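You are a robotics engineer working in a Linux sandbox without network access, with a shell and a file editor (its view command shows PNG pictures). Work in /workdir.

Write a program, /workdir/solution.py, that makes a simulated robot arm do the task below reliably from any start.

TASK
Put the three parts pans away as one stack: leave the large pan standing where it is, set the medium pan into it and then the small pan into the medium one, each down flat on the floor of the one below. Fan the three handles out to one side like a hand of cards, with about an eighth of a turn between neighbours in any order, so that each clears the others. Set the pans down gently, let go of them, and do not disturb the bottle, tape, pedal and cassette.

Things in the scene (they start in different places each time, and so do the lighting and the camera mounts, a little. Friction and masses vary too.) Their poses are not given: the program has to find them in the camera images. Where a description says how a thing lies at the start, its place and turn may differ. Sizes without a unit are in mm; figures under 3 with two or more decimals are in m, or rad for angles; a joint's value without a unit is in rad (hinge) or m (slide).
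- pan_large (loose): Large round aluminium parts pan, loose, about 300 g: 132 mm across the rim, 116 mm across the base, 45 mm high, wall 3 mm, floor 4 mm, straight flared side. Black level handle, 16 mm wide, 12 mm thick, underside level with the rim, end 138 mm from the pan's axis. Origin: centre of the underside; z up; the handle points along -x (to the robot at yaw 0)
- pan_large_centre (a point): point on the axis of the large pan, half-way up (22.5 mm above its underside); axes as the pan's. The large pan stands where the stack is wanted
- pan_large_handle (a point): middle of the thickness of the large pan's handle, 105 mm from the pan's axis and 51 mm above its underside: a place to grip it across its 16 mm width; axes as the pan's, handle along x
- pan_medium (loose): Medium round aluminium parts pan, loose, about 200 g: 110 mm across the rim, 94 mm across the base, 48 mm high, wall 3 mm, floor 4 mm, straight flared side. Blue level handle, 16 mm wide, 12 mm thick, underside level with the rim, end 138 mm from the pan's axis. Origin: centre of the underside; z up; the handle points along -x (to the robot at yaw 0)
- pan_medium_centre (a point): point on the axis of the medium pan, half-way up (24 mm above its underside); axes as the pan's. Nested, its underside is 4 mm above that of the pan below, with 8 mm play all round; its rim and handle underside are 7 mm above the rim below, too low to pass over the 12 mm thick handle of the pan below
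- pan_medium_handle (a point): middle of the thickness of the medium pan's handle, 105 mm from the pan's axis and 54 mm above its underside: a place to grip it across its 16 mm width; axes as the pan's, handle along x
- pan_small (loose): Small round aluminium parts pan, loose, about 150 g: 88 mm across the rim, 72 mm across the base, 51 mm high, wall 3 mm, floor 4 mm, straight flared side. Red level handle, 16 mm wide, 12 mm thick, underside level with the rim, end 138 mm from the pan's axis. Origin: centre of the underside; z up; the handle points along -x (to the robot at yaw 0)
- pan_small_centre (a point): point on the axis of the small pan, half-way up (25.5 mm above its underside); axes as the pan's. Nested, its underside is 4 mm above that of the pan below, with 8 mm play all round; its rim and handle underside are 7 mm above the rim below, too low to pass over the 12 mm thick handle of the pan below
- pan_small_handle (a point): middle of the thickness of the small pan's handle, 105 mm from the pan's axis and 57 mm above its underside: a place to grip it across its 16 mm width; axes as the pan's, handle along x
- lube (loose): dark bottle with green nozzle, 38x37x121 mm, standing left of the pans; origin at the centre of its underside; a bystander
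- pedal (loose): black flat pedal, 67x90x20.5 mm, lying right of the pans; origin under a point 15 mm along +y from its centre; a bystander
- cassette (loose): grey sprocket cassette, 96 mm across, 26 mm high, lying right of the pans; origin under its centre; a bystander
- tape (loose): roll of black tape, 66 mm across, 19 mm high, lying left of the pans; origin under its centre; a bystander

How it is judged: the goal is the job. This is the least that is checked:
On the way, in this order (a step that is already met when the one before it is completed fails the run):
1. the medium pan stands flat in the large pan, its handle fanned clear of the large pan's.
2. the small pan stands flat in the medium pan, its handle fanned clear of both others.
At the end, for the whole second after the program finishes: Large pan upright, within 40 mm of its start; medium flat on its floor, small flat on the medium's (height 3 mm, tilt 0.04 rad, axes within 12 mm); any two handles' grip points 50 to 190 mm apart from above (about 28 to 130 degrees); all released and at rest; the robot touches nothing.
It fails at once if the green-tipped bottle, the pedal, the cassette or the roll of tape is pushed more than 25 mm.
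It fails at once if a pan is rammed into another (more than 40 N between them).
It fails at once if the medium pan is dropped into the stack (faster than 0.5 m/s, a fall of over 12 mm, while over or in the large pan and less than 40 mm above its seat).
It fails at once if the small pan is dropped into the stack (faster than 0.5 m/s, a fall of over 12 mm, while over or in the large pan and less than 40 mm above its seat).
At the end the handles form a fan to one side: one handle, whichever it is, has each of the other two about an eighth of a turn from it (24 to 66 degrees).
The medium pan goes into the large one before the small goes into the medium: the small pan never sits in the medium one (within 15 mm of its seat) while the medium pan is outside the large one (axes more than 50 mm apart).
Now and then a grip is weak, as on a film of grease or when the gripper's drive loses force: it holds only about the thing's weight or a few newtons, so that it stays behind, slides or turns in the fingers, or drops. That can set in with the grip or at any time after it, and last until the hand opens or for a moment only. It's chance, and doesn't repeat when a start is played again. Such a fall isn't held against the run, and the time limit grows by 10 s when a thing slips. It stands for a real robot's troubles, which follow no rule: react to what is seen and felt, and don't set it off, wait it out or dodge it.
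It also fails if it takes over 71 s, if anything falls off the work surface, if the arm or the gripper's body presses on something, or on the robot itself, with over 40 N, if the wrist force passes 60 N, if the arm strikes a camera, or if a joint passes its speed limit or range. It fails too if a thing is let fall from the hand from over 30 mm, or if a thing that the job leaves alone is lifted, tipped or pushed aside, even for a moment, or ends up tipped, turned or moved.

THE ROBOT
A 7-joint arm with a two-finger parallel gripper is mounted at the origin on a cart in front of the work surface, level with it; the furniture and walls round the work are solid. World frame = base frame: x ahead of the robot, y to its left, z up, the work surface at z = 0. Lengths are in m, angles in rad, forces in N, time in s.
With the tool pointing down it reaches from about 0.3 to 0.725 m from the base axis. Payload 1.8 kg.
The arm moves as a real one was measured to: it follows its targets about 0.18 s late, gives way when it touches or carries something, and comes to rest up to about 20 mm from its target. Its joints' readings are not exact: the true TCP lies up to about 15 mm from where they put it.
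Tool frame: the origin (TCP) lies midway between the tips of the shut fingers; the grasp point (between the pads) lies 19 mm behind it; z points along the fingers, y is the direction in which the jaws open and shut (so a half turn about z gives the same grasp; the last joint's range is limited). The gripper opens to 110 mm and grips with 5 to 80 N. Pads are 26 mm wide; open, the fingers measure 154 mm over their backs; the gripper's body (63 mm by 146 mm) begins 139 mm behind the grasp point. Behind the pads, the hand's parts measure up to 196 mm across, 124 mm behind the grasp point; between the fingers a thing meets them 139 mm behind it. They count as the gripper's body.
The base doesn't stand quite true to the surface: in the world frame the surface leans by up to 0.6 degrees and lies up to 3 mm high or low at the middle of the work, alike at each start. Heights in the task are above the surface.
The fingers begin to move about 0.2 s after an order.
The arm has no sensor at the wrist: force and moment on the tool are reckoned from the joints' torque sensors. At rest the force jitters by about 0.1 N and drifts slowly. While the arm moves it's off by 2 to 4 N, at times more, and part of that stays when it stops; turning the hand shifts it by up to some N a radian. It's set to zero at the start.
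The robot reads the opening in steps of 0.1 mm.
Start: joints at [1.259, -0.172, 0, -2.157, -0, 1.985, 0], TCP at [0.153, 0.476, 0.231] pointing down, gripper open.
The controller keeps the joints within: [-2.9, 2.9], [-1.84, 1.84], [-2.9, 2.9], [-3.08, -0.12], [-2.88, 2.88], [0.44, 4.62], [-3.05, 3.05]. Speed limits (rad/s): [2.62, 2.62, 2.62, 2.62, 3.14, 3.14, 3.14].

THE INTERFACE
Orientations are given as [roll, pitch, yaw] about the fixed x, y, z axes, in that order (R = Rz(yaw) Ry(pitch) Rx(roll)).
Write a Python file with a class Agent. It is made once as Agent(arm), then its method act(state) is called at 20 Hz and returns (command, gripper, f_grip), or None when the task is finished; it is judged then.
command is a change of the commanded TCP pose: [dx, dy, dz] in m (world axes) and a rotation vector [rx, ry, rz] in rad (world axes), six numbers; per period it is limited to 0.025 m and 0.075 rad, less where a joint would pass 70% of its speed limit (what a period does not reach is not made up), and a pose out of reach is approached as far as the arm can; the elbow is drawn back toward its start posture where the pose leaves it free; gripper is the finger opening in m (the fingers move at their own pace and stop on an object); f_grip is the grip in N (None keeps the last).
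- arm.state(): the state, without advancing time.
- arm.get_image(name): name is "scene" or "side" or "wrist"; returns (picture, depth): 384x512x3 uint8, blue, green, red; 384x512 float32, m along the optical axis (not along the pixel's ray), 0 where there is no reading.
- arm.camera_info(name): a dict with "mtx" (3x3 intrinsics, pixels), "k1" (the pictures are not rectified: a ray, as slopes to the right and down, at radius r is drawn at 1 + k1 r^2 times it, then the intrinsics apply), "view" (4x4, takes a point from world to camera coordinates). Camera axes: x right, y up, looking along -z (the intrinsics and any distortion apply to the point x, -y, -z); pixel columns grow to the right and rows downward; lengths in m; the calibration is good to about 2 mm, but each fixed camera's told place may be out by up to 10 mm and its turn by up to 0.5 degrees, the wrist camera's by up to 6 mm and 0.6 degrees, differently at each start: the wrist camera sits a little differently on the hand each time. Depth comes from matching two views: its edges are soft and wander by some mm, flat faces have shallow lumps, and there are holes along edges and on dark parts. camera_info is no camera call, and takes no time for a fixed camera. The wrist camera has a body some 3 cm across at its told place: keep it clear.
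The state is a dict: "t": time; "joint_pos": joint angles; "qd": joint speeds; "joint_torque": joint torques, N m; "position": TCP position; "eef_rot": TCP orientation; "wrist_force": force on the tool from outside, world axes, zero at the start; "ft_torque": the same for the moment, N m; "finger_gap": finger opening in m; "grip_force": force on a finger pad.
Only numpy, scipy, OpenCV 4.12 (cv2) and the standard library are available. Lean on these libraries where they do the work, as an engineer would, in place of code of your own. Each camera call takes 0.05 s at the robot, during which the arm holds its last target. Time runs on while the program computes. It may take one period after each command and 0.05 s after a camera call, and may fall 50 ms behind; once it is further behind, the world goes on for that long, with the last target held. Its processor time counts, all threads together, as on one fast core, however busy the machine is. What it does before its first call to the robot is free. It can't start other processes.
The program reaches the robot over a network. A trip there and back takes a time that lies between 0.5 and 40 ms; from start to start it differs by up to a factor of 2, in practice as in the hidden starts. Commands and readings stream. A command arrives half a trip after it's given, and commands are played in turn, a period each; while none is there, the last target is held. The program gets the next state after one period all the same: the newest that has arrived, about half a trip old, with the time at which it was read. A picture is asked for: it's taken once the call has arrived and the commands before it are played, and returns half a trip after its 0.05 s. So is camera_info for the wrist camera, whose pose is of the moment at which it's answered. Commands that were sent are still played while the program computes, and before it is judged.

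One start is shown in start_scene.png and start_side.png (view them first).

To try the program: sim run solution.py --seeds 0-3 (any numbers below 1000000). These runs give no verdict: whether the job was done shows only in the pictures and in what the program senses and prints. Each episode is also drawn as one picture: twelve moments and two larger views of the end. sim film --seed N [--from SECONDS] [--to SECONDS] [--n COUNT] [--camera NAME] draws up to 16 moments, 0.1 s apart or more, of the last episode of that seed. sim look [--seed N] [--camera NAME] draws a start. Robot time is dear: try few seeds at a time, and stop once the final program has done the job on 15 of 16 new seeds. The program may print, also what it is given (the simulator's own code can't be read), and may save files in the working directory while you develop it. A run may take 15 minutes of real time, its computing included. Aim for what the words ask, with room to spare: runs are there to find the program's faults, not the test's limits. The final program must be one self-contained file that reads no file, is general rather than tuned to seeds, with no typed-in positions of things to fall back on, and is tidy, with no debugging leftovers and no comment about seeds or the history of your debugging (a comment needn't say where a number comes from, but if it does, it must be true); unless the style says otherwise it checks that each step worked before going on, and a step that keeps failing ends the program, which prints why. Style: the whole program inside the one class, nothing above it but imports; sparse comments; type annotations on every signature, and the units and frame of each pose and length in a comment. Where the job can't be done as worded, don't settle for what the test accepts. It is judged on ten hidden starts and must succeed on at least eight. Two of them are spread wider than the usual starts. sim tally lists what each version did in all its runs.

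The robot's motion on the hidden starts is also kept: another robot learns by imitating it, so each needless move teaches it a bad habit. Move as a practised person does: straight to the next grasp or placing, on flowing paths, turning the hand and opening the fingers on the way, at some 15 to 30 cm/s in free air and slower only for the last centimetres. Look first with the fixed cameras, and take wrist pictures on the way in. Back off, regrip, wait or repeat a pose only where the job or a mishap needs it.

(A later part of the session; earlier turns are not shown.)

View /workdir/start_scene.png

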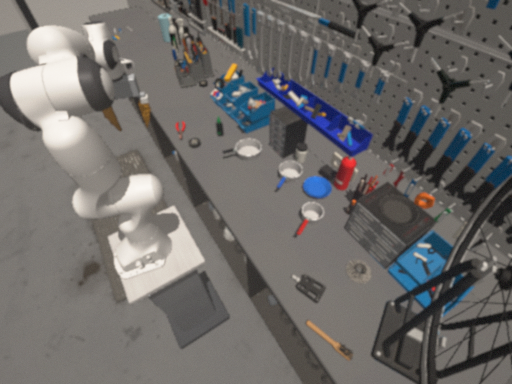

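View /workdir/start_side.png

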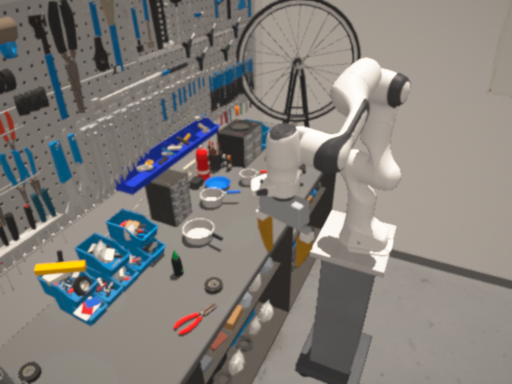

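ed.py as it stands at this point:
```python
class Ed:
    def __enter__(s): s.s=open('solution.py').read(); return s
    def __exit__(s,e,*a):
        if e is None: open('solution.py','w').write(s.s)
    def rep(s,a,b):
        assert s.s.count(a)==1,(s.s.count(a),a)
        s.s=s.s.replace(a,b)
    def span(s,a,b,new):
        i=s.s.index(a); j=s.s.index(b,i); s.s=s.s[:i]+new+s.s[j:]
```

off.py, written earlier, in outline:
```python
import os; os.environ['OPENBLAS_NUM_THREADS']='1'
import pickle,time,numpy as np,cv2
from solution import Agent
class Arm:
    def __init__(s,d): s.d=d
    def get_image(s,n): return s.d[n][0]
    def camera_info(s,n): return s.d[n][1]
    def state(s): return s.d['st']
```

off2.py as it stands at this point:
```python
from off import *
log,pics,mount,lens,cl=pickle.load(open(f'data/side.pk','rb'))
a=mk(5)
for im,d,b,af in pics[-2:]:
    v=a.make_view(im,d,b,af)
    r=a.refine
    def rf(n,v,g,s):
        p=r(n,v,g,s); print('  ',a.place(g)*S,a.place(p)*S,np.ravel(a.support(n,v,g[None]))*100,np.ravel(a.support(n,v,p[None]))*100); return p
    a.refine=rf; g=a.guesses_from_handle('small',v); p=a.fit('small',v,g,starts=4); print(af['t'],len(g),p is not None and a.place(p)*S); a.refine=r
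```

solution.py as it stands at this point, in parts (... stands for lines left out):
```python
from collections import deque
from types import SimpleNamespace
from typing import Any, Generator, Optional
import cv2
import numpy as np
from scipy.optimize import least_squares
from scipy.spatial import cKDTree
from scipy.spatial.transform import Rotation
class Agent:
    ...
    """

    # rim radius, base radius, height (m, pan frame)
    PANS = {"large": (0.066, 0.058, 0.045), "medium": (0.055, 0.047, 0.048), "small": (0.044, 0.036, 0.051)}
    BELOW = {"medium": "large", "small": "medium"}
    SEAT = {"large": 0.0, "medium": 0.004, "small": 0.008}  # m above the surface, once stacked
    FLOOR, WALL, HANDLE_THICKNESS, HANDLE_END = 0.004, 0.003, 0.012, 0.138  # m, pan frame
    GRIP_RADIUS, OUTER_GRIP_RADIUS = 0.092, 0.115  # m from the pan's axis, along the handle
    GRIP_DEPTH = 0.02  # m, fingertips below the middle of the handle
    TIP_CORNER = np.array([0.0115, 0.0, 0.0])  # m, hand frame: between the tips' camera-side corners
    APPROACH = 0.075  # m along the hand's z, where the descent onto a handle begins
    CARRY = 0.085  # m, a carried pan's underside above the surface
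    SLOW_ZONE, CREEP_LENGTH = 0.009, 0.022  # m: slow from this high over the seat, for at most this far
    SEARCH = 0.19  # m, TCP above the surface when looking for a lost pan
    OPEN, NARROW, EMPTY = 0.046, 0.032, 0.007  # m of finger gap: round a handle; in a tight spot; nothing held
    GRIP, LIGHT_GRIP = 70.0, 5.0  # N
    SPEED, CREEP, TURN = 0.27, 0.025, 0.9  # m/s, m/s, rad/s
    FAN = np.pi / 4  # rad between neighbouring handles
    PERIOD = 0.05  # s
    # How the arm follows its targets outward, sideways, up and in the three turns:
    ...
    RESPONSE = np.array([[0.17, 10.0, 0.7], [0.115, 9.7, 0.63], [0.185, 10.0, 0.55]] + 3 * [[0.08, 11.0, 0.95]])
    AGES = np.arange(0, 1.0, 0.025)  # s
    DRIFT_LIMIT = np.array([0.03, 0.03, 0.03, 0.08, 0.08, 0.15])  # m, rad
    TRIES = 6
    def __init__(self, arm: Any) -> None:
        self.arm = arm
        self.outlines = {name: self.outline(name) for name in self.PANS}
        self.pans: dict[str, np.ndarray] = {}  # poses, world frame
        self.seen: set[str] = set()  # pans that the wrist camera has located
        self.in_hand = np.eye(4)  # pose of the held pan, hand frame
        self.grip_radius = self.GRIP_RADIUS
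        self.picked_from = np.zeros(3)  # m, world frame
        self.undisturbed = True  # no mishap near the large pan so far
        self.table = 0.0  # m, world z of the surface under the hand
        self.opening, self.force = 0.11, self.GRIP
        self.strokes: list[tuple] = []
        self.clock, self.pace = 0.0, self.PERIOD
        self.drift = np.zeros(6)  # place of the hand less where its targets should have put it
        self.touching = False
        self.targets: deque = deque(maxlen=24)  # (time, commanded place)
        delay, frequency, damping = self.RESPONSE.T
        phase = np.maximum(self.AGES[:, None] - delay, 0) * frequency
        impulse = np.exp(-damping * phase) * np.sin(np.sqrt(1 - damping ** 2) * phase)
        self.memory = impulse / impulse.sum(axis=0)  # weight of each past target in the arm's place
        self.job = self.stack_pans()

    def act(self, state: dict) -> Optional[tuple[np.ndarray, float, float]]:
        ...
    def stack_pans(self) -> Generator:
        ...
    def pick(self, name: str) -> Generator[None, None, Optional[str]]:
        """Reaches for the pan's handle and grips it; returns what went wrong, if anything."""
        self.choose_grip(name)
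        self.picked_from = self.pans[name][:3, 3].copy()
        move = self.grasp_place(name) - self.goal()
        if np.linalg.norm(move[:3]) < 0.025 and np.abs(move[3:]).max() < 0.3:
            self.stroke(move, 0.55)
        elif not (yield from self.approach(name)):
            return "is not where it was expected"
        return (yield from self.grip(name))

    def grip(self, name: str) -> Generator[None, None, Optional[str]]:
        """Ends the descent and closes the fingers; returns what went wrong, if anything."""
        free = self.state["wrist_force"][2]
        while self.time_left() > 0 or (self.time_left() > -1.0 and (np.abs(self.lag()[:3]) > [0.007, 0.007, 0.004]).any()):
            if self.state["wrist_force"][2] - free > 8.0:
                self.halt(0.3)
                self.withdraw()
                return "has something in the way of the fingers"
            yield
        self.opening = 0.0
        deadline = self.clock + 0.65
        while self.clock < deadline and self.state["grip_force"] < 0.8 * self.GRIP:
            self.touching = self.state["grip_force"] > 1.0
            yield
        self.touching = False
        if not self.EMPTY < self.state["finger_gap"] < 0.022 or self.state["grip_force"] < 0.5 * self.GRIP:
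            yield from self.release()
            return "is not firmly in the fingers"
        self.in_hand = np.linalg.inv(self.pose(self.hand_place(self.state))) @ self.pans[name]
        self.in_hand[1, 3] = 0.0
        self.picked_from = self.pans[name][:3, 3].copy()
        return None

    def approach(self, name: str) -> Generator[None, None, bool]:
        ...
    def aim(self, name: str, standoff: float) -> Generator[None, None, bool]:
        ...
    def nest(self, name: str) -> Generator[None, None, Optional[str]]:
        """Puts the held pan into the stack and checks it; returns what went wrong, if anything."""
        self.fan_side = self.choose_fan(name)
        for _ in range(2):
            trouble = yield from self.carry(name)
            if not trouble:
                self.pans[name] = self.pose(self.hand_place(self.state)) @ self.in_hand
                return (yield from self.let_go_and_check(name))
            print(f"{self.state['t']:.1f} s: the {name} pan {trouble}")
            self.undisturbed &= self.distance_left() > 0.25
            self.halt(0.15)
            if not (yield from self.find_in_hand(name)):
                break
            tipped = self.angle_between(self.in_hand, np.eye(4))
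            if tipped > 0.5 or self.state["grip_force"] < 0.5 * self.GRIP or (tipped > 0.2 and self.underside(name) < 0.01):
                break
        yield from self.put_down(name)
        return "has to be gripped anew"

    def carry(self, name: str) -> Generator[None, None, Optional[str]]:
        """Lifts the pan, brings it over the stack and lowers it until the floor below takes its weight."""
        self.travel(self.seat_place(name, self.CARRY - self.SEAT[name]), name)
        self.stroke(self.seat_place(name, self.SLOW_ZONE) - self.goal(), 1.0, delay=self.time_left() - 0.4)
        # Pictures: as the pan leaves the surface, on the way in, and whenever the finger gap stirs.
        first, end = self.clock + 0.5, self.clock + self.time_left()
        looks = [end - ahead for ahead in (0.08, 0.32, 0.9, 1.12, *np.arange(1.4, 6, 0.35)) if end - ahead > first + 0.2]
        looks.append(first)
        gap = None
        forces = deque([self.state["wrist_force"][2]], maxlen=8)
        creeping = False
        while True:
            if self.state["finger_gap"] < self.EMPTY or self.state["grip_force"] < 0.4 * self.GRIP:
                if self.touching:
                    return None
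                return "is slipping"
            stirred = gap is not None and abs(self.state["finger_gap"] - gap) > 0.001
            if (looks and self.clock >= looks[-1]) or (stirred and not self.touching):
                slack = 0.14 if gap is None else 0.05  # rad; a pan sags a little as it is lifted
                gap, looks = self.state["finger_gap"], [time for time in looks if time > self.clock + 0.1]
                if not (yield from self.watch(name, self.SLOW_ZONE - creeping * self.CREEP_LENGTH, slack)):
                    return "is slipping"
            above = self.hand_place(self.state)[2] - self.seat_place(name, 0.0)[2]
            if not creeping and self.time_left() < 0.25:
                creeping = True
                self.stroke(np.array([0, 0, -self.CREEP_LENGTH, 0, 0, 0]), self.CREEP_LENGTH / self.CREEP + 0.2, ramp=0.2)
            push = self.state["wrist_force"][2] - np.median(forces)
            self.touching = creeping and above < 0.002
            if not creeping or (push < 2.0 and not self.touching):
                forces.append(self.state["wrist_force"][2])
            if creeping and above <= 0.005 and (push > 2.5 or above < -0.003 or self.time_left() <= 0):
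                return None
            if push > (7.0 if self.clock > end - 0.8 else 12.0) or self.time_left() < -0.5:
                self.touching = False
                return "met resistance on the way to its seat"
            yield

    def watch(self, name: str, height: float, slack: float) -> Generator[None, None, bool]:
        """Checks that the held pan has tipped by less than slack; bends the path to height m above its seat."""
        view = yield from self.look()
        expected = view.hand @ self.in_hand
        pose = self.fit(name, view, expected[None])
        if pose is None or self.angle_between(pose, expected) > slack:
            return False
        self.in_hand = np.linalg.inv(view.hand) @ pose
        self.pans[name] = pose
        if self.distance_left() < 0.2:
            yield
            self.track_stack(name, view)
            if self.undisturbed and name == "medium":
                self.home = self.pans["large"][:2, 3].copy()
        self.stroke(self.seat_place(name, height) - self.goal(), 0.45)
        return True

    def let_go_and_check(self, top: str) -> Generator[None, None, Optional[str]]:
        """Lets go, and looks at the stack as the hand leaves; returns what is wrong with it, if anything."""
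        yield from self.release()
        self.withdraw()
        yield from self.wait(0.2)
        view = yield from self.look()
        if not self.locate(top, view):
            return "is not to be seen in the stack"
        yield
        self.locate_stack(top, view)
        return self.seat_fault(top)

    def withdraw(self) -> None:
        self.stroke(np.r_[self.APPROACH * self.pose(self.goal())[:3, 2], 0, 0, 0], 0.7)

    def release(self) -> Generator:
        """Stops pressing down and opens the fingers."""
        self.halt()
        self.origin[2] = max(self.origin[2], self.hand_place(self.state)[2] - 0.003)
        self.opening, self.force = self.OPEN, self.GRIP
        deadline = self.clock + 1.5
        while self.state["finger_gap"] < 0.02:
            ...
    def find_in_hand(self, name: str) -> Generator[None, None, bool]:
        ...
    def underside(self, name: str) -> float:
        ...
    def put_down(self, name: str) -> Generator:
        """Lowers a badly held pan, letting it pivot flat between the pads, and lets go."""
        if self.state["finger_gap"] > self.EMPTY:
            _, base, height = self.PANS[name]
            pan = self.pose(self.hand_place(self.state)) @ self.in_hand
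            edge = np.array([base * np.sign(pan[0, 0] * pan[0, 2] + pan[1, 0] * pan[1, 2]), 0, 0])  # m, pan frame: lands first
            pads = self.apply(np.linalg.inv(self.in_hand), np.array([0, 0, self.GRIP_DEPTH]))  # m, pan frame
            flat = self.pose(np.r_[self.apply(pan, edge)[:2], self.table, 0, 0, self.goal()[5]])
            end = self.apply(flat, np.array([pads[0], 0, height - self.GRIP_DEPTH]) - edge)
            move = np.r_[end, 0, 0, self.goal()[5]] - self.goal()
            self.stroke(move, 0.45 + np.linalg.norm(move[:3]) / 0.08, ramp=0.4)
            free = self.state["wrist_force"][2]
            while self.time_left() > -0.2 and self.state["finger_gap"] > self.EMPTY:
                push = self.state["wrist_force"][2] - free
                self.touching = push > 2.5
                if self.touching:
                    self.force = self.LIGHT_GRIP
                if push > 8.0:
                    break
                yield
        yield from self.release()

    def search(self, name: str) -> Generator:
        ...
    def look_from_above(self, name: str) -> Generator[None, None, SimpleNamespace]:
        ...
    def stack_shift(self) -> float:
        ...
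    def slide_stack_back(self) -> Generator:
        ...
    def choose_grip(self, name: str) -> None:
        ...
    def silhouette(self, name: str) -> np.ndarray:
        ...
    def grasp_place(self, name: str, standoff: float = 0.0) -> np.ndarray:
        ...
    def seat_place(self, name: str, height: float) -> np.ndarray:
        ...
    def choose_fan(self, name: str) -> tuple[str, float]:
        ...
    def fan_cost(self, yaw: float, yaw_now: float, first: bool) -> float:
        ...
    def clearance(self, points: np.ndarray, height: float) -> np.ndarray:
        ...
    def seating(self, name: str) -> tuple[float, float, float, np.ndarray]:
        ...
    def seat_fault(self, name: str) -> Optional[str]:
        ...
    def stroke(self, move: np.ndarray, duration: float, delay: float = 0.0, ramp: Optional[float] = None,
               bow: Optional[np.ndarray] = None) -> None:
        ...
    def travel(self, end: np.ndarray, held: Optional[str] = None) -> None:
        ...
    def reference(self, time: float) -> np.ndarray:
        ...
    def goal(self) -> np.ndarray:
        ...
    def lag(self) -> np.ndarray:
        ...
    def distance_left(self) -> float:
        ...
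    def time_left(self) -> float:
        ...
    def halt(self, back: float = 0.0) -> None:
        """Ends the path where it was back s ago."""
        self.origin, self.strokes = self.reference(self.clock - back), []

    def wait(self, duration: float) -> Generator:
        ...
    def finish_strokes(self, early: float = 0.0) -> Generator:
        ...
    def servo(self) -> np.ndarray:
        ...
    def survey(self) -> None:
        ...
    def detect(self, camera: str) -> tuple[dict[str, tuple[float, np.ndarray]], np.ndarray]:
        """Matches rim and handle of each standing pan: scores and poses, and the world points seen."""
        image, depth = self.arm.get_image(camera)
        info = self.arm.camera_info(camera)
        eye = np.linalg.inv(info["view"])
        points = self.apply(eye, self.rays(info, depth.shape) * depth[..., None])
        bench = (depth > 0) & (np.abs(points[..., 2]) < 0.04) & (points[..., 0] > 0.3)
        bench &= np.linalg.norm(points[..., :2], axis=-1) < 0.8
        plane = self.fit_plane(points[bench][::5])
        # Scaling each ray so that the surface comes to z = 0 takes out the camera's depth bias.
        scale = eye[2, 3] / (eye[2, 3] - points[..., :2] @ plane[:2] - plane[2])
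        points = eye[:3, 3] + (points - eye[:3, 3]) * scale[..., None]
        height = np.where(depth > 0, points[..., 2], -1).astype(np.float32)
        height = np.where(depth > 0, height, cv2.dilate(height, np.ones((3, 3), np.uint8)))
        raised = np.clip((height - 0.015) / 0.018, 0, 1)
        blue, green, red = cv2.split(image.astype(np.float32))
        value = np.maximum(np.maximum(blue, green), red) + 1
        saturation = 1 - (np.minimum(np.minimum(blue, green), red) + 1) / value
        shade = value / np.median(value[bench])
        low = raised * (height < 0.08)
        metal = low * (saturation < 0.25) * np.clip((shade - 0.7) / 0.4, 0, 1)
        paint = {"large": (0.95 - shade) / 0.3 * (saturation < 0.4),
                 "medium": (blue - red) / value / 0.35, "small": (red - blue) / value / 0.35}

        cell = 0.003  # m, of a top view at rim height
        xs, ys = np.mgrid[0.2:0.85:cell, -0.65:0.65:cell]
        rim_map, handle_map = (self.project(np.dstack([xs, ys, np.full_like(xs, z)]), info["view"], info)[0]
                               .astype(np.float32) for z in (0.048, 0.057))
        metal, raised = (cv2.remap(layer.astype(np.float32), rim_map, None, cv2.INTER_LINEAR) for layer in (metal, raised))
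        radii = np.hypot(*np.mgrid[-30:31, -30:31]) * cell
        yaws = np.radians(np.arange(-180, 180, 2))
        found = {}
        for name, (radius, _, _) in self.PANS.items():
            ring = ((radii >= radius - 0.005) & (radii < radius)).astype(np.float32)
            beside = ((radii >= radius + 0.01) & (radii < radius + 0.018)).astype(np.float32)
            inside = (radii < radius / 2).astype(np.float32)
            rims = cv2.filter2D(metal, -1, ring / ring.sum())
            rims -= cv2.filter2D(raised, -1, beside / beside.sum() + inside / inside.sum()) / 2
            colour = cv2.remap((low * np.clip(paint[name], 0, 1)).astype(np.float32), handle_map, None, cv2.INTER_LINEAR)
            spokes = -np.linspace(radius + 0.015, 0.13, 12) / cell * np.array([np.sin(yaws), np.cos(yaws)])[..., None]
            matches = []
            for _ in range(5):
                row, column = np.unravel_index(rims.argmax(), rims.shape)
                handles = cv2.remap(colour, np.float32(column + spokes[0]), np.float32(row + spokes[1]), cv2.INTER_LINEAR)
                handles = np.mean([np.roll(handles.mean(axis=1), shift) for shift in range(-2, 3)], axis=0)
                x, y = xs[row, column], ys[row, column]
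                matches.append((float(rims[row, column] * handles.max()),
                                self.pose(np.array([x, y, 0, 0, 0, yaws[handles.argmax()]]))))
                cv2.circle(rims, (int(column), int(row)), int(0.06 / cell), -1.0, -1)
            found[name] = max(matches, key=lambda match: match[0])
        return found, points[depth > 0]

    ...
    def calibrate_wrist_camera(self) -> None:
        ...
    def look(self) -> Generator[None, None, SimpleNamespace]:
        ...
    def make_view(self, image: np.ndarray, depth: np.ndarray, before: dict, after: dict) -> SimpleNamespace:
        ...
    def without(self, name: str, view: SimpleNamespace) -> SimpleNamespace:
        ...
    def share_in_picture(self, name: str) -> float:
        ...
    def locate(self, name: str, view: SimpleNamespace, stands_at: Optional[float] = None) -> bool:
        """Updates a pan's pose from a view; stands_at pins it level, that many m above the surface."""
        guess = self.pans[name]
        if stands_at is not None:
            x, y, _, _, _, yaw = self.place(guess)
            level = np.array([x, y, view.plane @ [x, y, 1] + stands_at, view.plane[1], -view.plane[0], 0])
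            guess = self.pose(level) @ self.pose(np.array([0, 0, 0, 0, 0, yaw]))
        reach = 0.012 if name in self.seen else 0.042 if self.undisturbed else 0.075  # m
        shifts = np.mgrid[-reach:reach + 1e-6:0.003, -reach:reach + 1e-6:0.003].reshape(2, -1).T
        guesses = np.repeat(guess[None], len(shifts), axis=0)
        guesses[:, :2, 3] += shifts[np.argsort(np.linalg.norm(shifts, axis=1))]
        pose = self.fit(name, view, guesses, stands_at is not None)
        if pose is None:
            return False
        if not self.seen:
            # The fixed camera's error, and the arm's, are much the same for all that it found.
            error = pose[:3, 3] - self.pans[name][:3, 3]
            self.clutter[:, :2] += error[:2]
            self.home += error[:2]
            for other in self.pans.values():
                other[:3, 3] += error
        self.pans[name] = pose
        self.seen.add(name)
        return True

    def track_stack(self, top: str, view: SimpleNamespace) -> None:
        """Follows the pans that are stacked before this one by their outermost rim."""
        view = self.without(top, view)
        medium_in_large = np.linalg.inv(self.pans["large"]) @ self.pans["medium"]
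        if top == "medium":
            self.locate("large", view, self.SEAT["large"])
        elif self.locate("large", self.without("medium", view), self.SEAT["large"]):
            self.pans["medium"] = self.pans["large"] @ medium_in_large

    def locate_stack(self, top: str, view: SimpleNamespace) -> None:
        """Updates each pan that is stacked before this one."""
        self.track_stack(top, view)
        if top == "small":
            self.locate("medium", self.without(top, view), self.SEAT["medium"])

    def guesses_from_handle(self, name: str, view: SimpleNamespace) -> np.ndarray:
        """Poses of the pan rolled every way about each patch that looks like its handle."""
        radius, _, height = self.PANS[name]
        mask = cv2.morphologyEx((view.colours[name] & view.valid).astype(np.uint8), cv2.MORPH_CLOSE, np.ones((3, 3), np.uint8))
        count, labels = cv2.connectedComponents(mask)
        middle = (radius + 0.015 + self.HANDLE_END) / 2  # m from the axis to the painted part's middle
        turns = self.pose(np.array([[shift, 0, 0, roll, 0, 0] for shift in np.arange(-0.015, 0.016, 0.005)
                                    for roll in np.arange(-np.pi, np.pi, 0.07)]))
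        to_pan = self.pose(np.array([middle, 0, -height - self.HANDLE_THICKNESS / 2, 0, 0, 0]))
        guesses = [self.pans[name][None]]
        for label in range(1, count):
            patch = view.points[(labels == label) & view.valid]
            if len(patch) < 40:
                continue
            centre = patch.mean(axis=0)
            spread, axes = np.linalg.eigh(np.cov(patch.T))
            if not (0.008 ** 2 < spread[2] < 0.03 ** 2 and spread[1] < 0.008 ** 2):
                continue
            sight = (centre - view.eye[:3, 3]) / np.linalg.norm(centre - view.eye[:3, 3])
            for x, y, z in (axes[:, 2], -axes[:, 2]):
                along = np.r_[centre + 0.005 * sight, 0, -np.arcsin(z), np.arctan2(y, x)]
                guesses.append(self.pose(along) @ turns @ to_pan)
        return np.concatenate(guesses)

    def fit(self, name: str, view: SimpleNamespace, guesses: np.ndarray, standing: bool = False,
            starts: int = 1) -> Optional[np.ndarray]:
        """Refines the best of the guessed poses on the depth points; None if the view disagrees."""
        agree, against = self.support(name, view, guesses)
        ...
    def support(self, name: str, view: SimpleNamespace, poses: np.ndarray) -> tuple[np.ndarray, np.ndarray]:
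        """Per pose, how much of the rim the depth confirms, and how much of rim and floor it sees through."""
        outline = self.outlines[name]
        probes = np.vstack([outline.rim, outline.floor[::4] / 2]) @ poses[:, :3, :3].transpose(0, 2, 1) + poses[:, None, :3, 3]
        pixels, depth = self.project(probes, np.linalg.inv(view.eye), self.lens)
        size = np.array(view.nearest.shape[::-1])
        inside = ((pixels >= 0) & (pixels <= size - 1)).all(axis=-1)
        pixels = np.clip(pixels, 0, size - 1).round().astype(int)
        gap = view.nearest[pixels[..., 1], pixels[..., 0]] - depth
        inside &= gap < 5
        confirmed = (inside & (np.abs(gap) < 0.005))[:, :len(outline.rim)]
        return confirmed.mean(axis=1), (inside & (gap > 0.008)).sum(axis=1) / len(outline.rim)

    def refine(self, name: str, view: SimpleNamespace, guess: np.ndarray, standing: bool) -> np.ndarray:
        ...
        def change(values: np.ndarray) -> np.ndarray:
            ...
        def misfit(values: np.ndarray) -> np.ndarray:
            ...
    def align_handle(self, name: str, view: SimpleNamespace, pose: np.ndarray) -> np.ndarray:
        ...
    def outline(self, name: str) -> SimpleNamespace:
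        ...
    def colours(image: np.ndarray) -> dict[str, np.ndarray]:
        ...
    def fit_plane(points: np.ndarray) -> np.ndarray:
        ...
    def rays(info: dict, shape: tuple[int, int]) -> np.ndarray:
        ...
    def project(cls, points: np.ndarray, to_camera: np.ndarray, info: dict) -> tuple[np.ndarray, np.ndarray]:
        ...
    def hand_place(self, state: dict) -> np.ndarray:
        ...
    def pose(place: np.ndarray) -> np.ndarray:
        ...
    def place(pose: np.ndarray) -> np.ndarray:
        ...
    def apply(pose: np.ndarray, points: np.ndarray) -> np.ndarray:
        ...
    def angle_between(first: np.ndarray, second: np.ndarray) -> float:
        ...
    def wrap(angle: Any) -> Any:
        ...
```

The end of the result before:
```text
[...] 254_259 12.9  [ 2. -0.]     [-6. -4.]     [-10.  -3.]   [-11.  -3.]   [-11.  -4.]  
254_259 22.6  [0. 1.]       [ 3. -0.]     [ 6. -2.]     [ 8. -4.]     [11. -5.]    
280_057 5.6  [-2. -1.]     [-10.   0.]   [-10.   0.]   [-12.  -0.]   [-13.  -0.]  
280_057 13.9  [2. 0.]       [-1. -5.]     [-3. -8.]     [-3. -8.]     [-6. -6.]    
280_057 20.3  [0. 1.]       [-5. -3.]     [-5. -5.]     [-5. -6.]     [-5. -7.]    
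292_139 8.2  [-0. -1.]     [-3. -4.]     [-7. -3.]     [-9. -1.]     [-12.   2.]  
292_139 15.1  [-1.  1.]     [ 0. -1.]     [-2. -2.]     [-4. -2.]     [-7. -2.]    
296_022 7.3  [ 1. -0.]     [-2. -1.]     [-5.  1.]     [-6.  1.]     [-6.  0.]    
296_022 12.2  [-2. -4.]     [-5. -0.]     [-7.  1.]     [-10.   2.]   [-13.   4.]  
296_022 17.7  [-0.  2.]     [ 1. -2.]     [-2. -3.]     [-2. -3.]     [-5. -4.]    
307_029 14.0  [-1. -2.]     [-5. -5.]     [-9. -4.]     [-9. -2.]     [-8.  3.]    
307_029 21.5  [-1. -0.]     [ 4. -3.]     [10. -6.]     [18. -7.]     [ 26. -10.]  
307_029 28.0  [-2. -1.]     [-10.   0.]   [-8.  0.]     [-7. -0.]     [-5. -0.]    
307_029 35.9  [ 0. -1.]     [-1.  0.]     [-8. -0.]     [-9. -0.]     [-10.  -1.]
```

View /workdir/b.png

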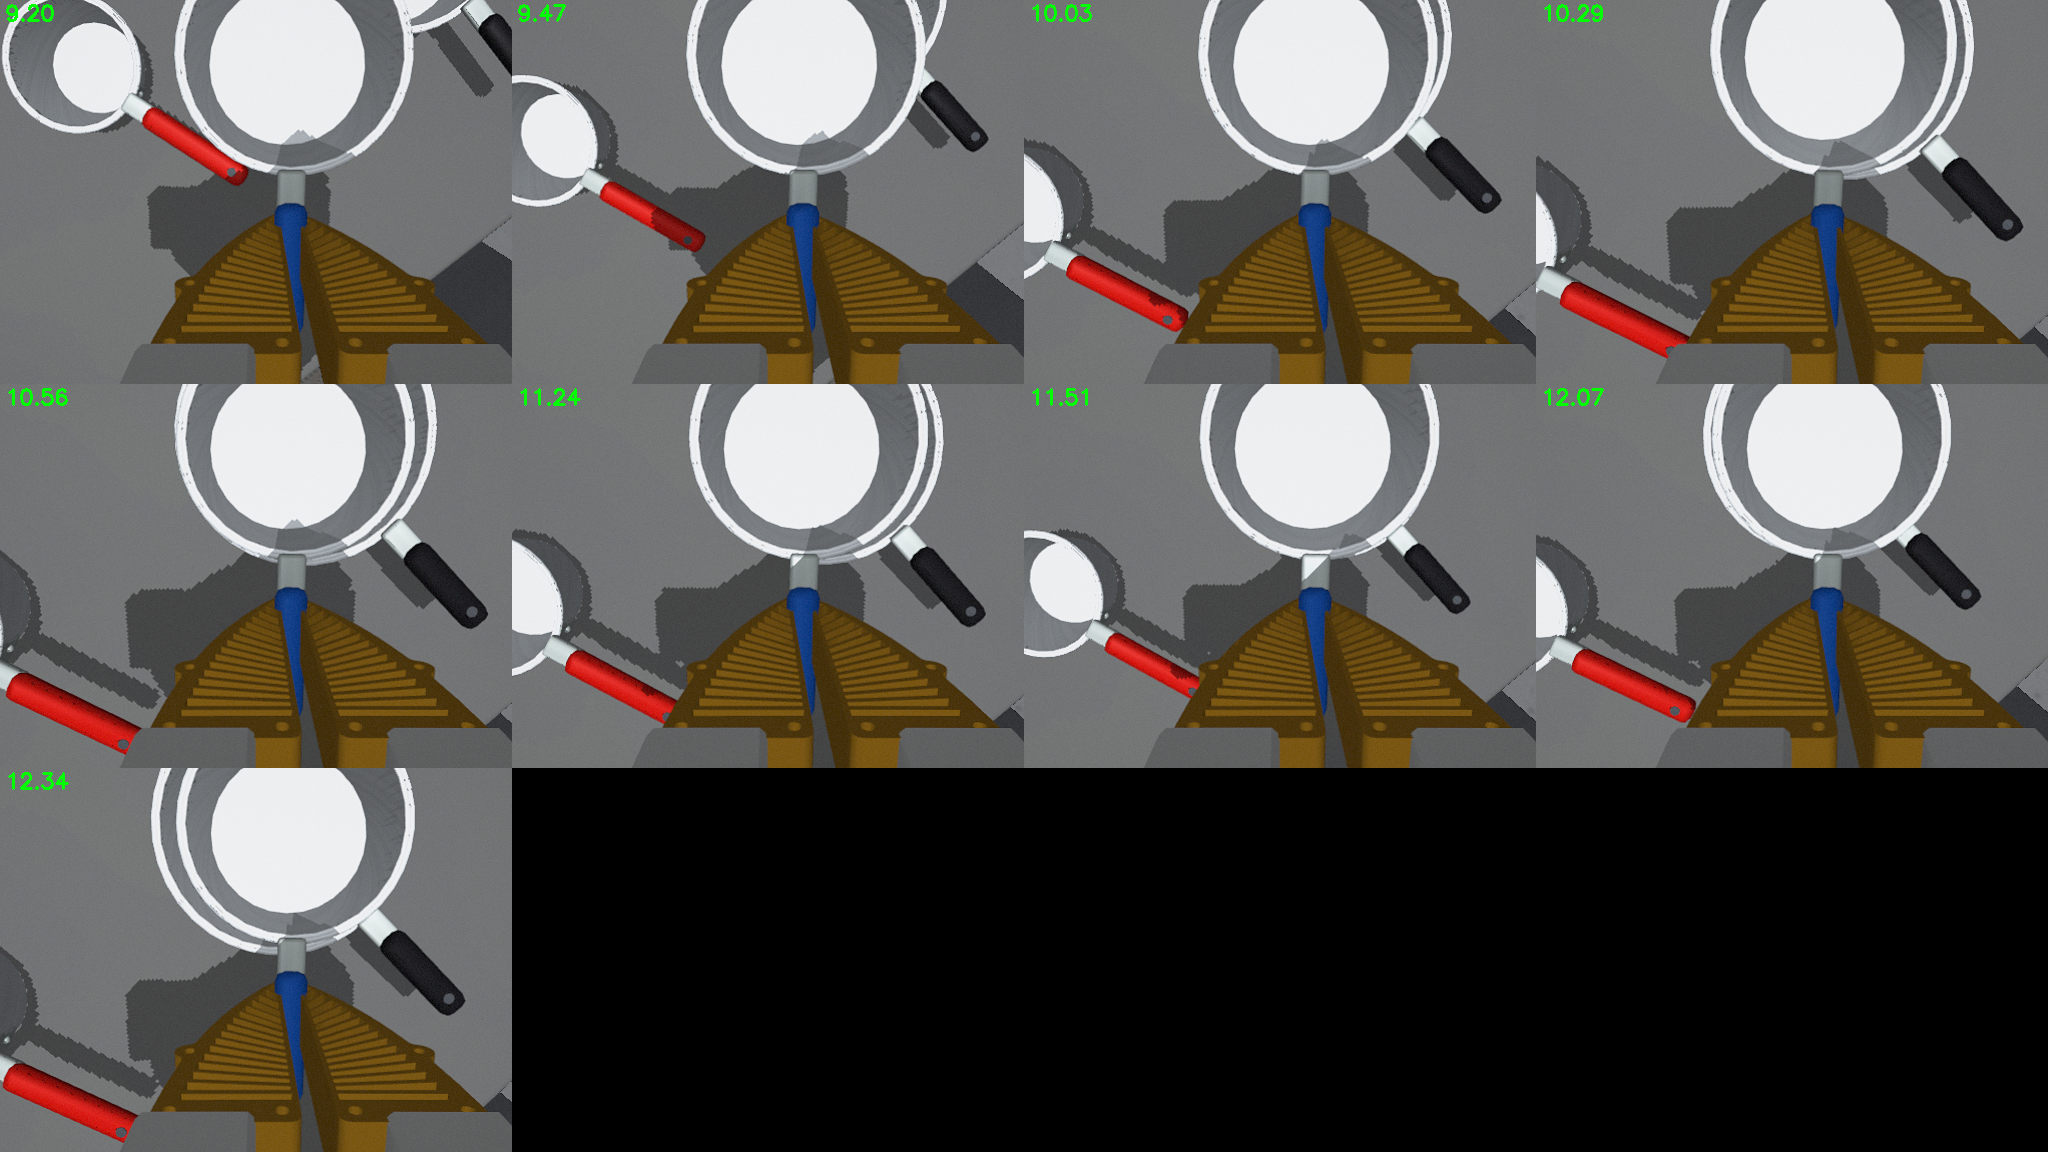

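```bash
cd /workdir; python3 - <<'E'
from ed import *
with Ed() as e:
    e.span("    def carry(","    def let_go_and_check(",'''    def carry(self, name: str) -> Generator[None, None, Optional[str]]:
        """Lifts the pan and brings it over the stack; returns what went wrong, if anything."""
        height = self.CARRY - self.SEAT[name]
        self.travel(self.seat_place(name, height), name)
        first, end = self.clock + 0.5, self.clock + self.time_left()
        looks = [end - ahead for ahead in (0.0, 0.33, 0.55, *np.arange(0.8, 6, 0.4)) if end - ahead > first + 0.2] + [first]
        slack = 0.14  # rad; a pan sags a little between the pads as it is lifted
        free = self.state["wrist_force"][2]
        while looks and not ("large" in self.seen and self.time_left() < 0.35):
            if self.grip_fails():
                return "is slipping"
            if self.state["wrist_force"][2] - free > 12.0:
                return "met resistance on the way"
            if self.clock >= looks[-1]:
                looks.pop()
                if not (yield from self.watch(name, height, slack)):
                    return "is slipping"
                slack = 0.05
            yield
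        return None

    def lower(self, name: str) -> Generator[None, None, Optional[str]]:
        """Lowers the pan until the floor below takes its weight; returns what went wrong, if anything."""
        height = self.SLOW_ZONE
        seat = self.seat_place(name, height)
        self.stroke(seat - self.goal(), 1.0, bow=self.SHORTFALL * seat[:2] / np.linalg.norm(seat[:2]))
        looks = [self.clock + 0.92, self.clock + 0.6]
        creep_at = self.clock + 0.75
        forces = deque([self.state["wrist_force"][2]], maxlen=8)
        while True:
            if self.grip_fails():
                return None if self.touching else "is slipping"
            if looks and self.clock >= looks[-1]:
                looks.pop()
                if not (yield from self.watch(name, height, 0.05)):
                    return "tipped on the way down"
            if height > 0 and self.clock >= creep_at:
                height -= self.CREEP_LENGTH
                self.stroke(np.array([0, 0, -self.CREEP_LENGTH, 0, 0, 0]), self.CREEP_LENGTH / self.CREEP + 0.2, ramp=0.2)
            above = self.hand_place(self.state)[2] - self.seat_place(name, 0.0)[2]
            push = self.state["wrist_force"][2] - np.median(forces)
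            self.touching = above < 0.002
            if above > 0.02 or (push < 2.0 and not self.touching):
                forces.append(self.state["wrist_force"][2])
            if above <= 0.005 and (push > 2.5 or above < -0.003 or self.time_left() <= 0):
                return None
            if push > 7.0 or self.time_left() < -0.5:
                return "met resistance above its seat"
            yield

    def grip_fails(self) -> bool:
        return self.state["finger_gap"] < self.EMPTY or self.state["grip_force"] < 0.5 * self.GRIP

    def watch(self, name: str, height: float, slack: float) -> Generator[None, None, bool]:
        """Checks that the held pan has tipped by less than slack; bends the path to height m above its seat."""
        view = yield from self.look()
        expected = view.hand @ self.in_hand
        pose = self.fit(name, view, expected[None])
        if pose is None or self.angle_between(pose, expected) > slack:
            return False
        self.in_hand = np.linalg.inv(view.hand) @ pose
        self.pans[name] = pose
        if self.distance_left() < 0.2:
            yield
            self.track_stack(name, view)
            if self.undisturbed and name == "medium":
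                self.home = self.pans["large"][:2, 3].copy()
        self.stroke(self.seat_place(name, height) - self.goal(), 0.45)
        return True

''')
    e.rep("trouble = yield from self.carry(name)","trouble = (yield from self.carry(name)) or (yield from self.lower(name))")
    e.rep('''            if tipped > 0.5 or self.state["grip_force"] < 0.5 * self.GRIP or (''','''            if tipped > 0.5 or self.grip_fails() or (''')
    e.rep('''        if not self.EMPTY < self.state["finger_gap"] < 0.022 or self.state["grip_force"] < 0.5 * self.GRIP:''','''        if self.grip_fails() or self.state["finger_gap"] > 0.022:''')
    e.rep("    SEARCH = 0.19","    SHORTFALL = 0.006  # m that the arm falls back toward its base while it descends\n    SEARCH = 0.19")
    e.rep('''        if top == "medium":
            self.locate("large", view, self.SEAT["large"])
        elif self.locate("large", self.without("medium", view), self.SEAT["large"]):
            self.pans["medium"] = self.pans["large"] @ medium_in_large
''','''        if top == "small":
            view = self.without("medium", view)
        if not self.locate("large", view, self.SEAT["large"]) and "large" not in self.seen:
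            self.locate_by_handle("large", view)
        if top == "small":
            self.pans["medium"] = self.pans["large"] @ medium_in_large

    def locate_by_handle(self, name: str, view: SimpleNamespace) -> None:
        """Places a pan that stands on the surface by its handle, if all of the painted part shows."""
        radius, _, height = self.PANS[name]
        points = view.points[view.valid & view.colours[name]]
        up = points[:, 2] - points[:, :2] @ view.plane[:2] - view.plane[2]
        x, y, _ = self.apply(np.linalg.inv(self.pans[name]), points).T
        patch = points[(np.abs(up - height - 0.01) < 0.005) & (np.abs(y) < 0.035) & (x < -0.05) & (x > -0.17), :2]
        if len(patch) < 100:
            return
        centre = patch.mean(axis=0)
        axes = np.linalg.eigh(np.cov(patch.T))[1]
        inward = axes[:, 1] * np.sign(axes[:, 1] @ self.pans[name][:2, 0])
        tip, root = np.percentile((patch - centre) @ inward, [0.5, 99.5])
        width = np.ptp(np.percentile((patch - centre) @ axes[:, 0], [1, 99]))
        if root - tip > self.HANDLE_END - radius - self.NECK - 0.008 and 0.009 < width < 0.018:
            axis = centre + (tip - 0.002 + self.HANDLE_END) * inward
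            self.pans[name] = self.level_pose(view, axis, np.arctan2(inward[1], inward[0]), 0.0)
            self.seen.add(name)

    def level_pose(self, view: SimpleNamespace, spot: np.ndarray, yaw: float, height: float) -> np.ndarray:
        """The pose at world xy spot that is parallel to the surface and height m above it."""
        level = np.r_[spot, view.plane @ np.r_[spot, 1] + height, view.plane[1], -view.plane[0], 0]
        return self.pose(level) @ self.pose(np.array([0, 0, 0, 0, 0, yaw]))
''')
    e.rep('''            x, y, _, _, _, yaw = self.place(guess)
            level = np.array([x, y, view.plane @ [x, y, 1] + stands_at, view.plane[1], -view.plane[0], 0])
            guess = self.pose(level) @ self.pose(np.array([0, 0, 0, 0, 0, yaw]))
''','''            guess = self.level_pose(view, guess[:2, 3], self.place(guess)[5], stands_at)
''')
    e.rep("    GRIP_RADIUS, OUTER","    NECK = 0.015  # m of bare metal between the rim and the painted part of a handle\n    GRIP_RADIUS, OUTER")
    e.rep("middle = (radius + 0.015 + self.HANDLE_END)","middle = (radius + self.NECK + self.HANDLE_END)")
    e.rep("np.linspace(radius + 0.015, 0.13, 12)","np.linspace(radius + self.NECK, 0.13, 12)")
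    e.rep('''        return confirmed.mean(axis=1), (inside & (gap > 0.008)).sum(axis=1) / len(outline.rim)
''','''        refuted = (inside & (gap > 0.008)) | (probes[..., 2] < self.table - 0.02)
        return confirmed.mean(axis=1), refuted.sum(axis=1) / len(outline.rim)
''')
    e.rep("and how much of rim and floor it sees through","and how much of rim and floor it rules out")
    e.rep('''        if self.state["finger_gap"] > self.EMPTY:
            _, base, height = self.PANS[name]
            pan = self.pose(self.hand_place(self.state)) @ self.in_hand
''','''        _, base, height = self.PANS[name]
        pan = self.pans[name] = self.pose(self.hand_place(self.state)) @ self.in_hand
        standing = self.angle_between(pan, np.eye(4)) < 0.1 and self.underside(name) < 0.005
        if self.state["finger_gap"] > self.EMPTY and not standing:
''')
    e.rep('''            self.stroke(move, 0.55)
''','''            if np.linalg.norm(move[:3]) > 0.008 or np.abs(move[3:]).max() > 0.08:
                self.stroke(move, 0.55)
''')
    e.rep('''        self.origin, self.strokes = self.reference(self.clock - back), []
''','''        self.origin, self.strokes = self.reference(self.clock - back), []
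''')
    e.rep('''            self.halt(0.15)
''','''            self.touching = False
            self.halt(0.15)
''')
E
cat > off2.py <<'E'
from off import *
import glob
a=mk(0)
for f in sorted(glob.glob('data/r_*')):
  log,pics,a.mount,lens,cl=pickle.load(open(f,'rb'))
  a.table=0;s=''
  for im,d,b,af in pics:
    if af['finger_gap']>.018: 
        if s: break
        continue
    v=a.make_view(im,d,b,af)
    # truth: handle-seeded rim fit
    m=v.valid&v.colours['large']&(abs(v.points[...,2]-a.table-.055)<.006)
    n,l,st,_=cv2.connectedComponentsWithStats(cv2.dilate(m.astype(np.uint8),np.ones((3,3))))
    if n<2: continue
    P=v.points[m&(l==1+st[1:,4].argmax())][:,:2]
    if len(P)<100: continue
    ax=np.linalg.eigh(np.cov(P.T))[1][:,1]; ax*=np.sign(ax@P.mean(0))
    a.pans['large']=a.pose(np.r_[P.mean(0)+.11*ax+.008,0,0,0,np.arctan2(ax[1],ax[0])+.05]);a.seen={'medium'}
    a.locate_by_handle('large',v)
    if 'large' not in a.seen: s+=' -';continue
    h=a.pans['large'].copy()
    a.pans['medium']=a.fit('medium',v,(v.hand@a.pose(np.array([.089,0,-.034,0,0,0])))[None])
    if a.pans['medium'] is None: continue
    s+=' '+str((np.linalg.inv(a.pans['large'])@h)[:2,3]*1e3) if a.locate('large',a.without('medium',v),0.) else ' H'
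  print(f[7:14],s)
E
python3 off2.py
```

```text
0 t 0.12 0.037 mount corr [ 0.9 -4.7 -1.7] 3822 [array([512., 352.,  42.]), array([ 596., -296.,  -28.]), array([590.,  94., -10.])] ('large', -1.0)
005_402  [8.6 8.3] [ 1.8 -0.2] [0.8 0.8] [1.9 3.3] [0.2 3.9]
019_254  -
032_145  - [0.1 2.1] [ 1.2 -0.6] - -
035_327  [ 2.7 -1.6] [0.5 2.4] [-1.9  1.1] [-0.6  1.3]
069_284  - [-0.8  1.9] - [ 2.8 -6.2]
145_307  H [1.5 3.5] [0.4 0.5] H [1.2 5.3]
149_069  - H [0.7 0.2] [1.3 0.6] [1.1 2. ] [ 0.7 -0.3] H [0.1 0.8] [2.1 0.8]
209_049  [-1.4  3.7] - - H [-0.1  0.2]
239_028  - - [-2.   3.5] - - [ 0.1 -0.6] [-0.8  2.5]
254_259  - -
280_057  [ 0.9 -2.5] [ 1.  -1.5] [ 0.1 -1.2] -
292_139  [-0.5 -6.3] [-0.2  2.1] - - [0.6 1.2] [-0.8  2.6]
296_022  [-0.8  3. ] - [0.5 1.5] [1.  1.9] [0.4 1.1]
307_029  -
```

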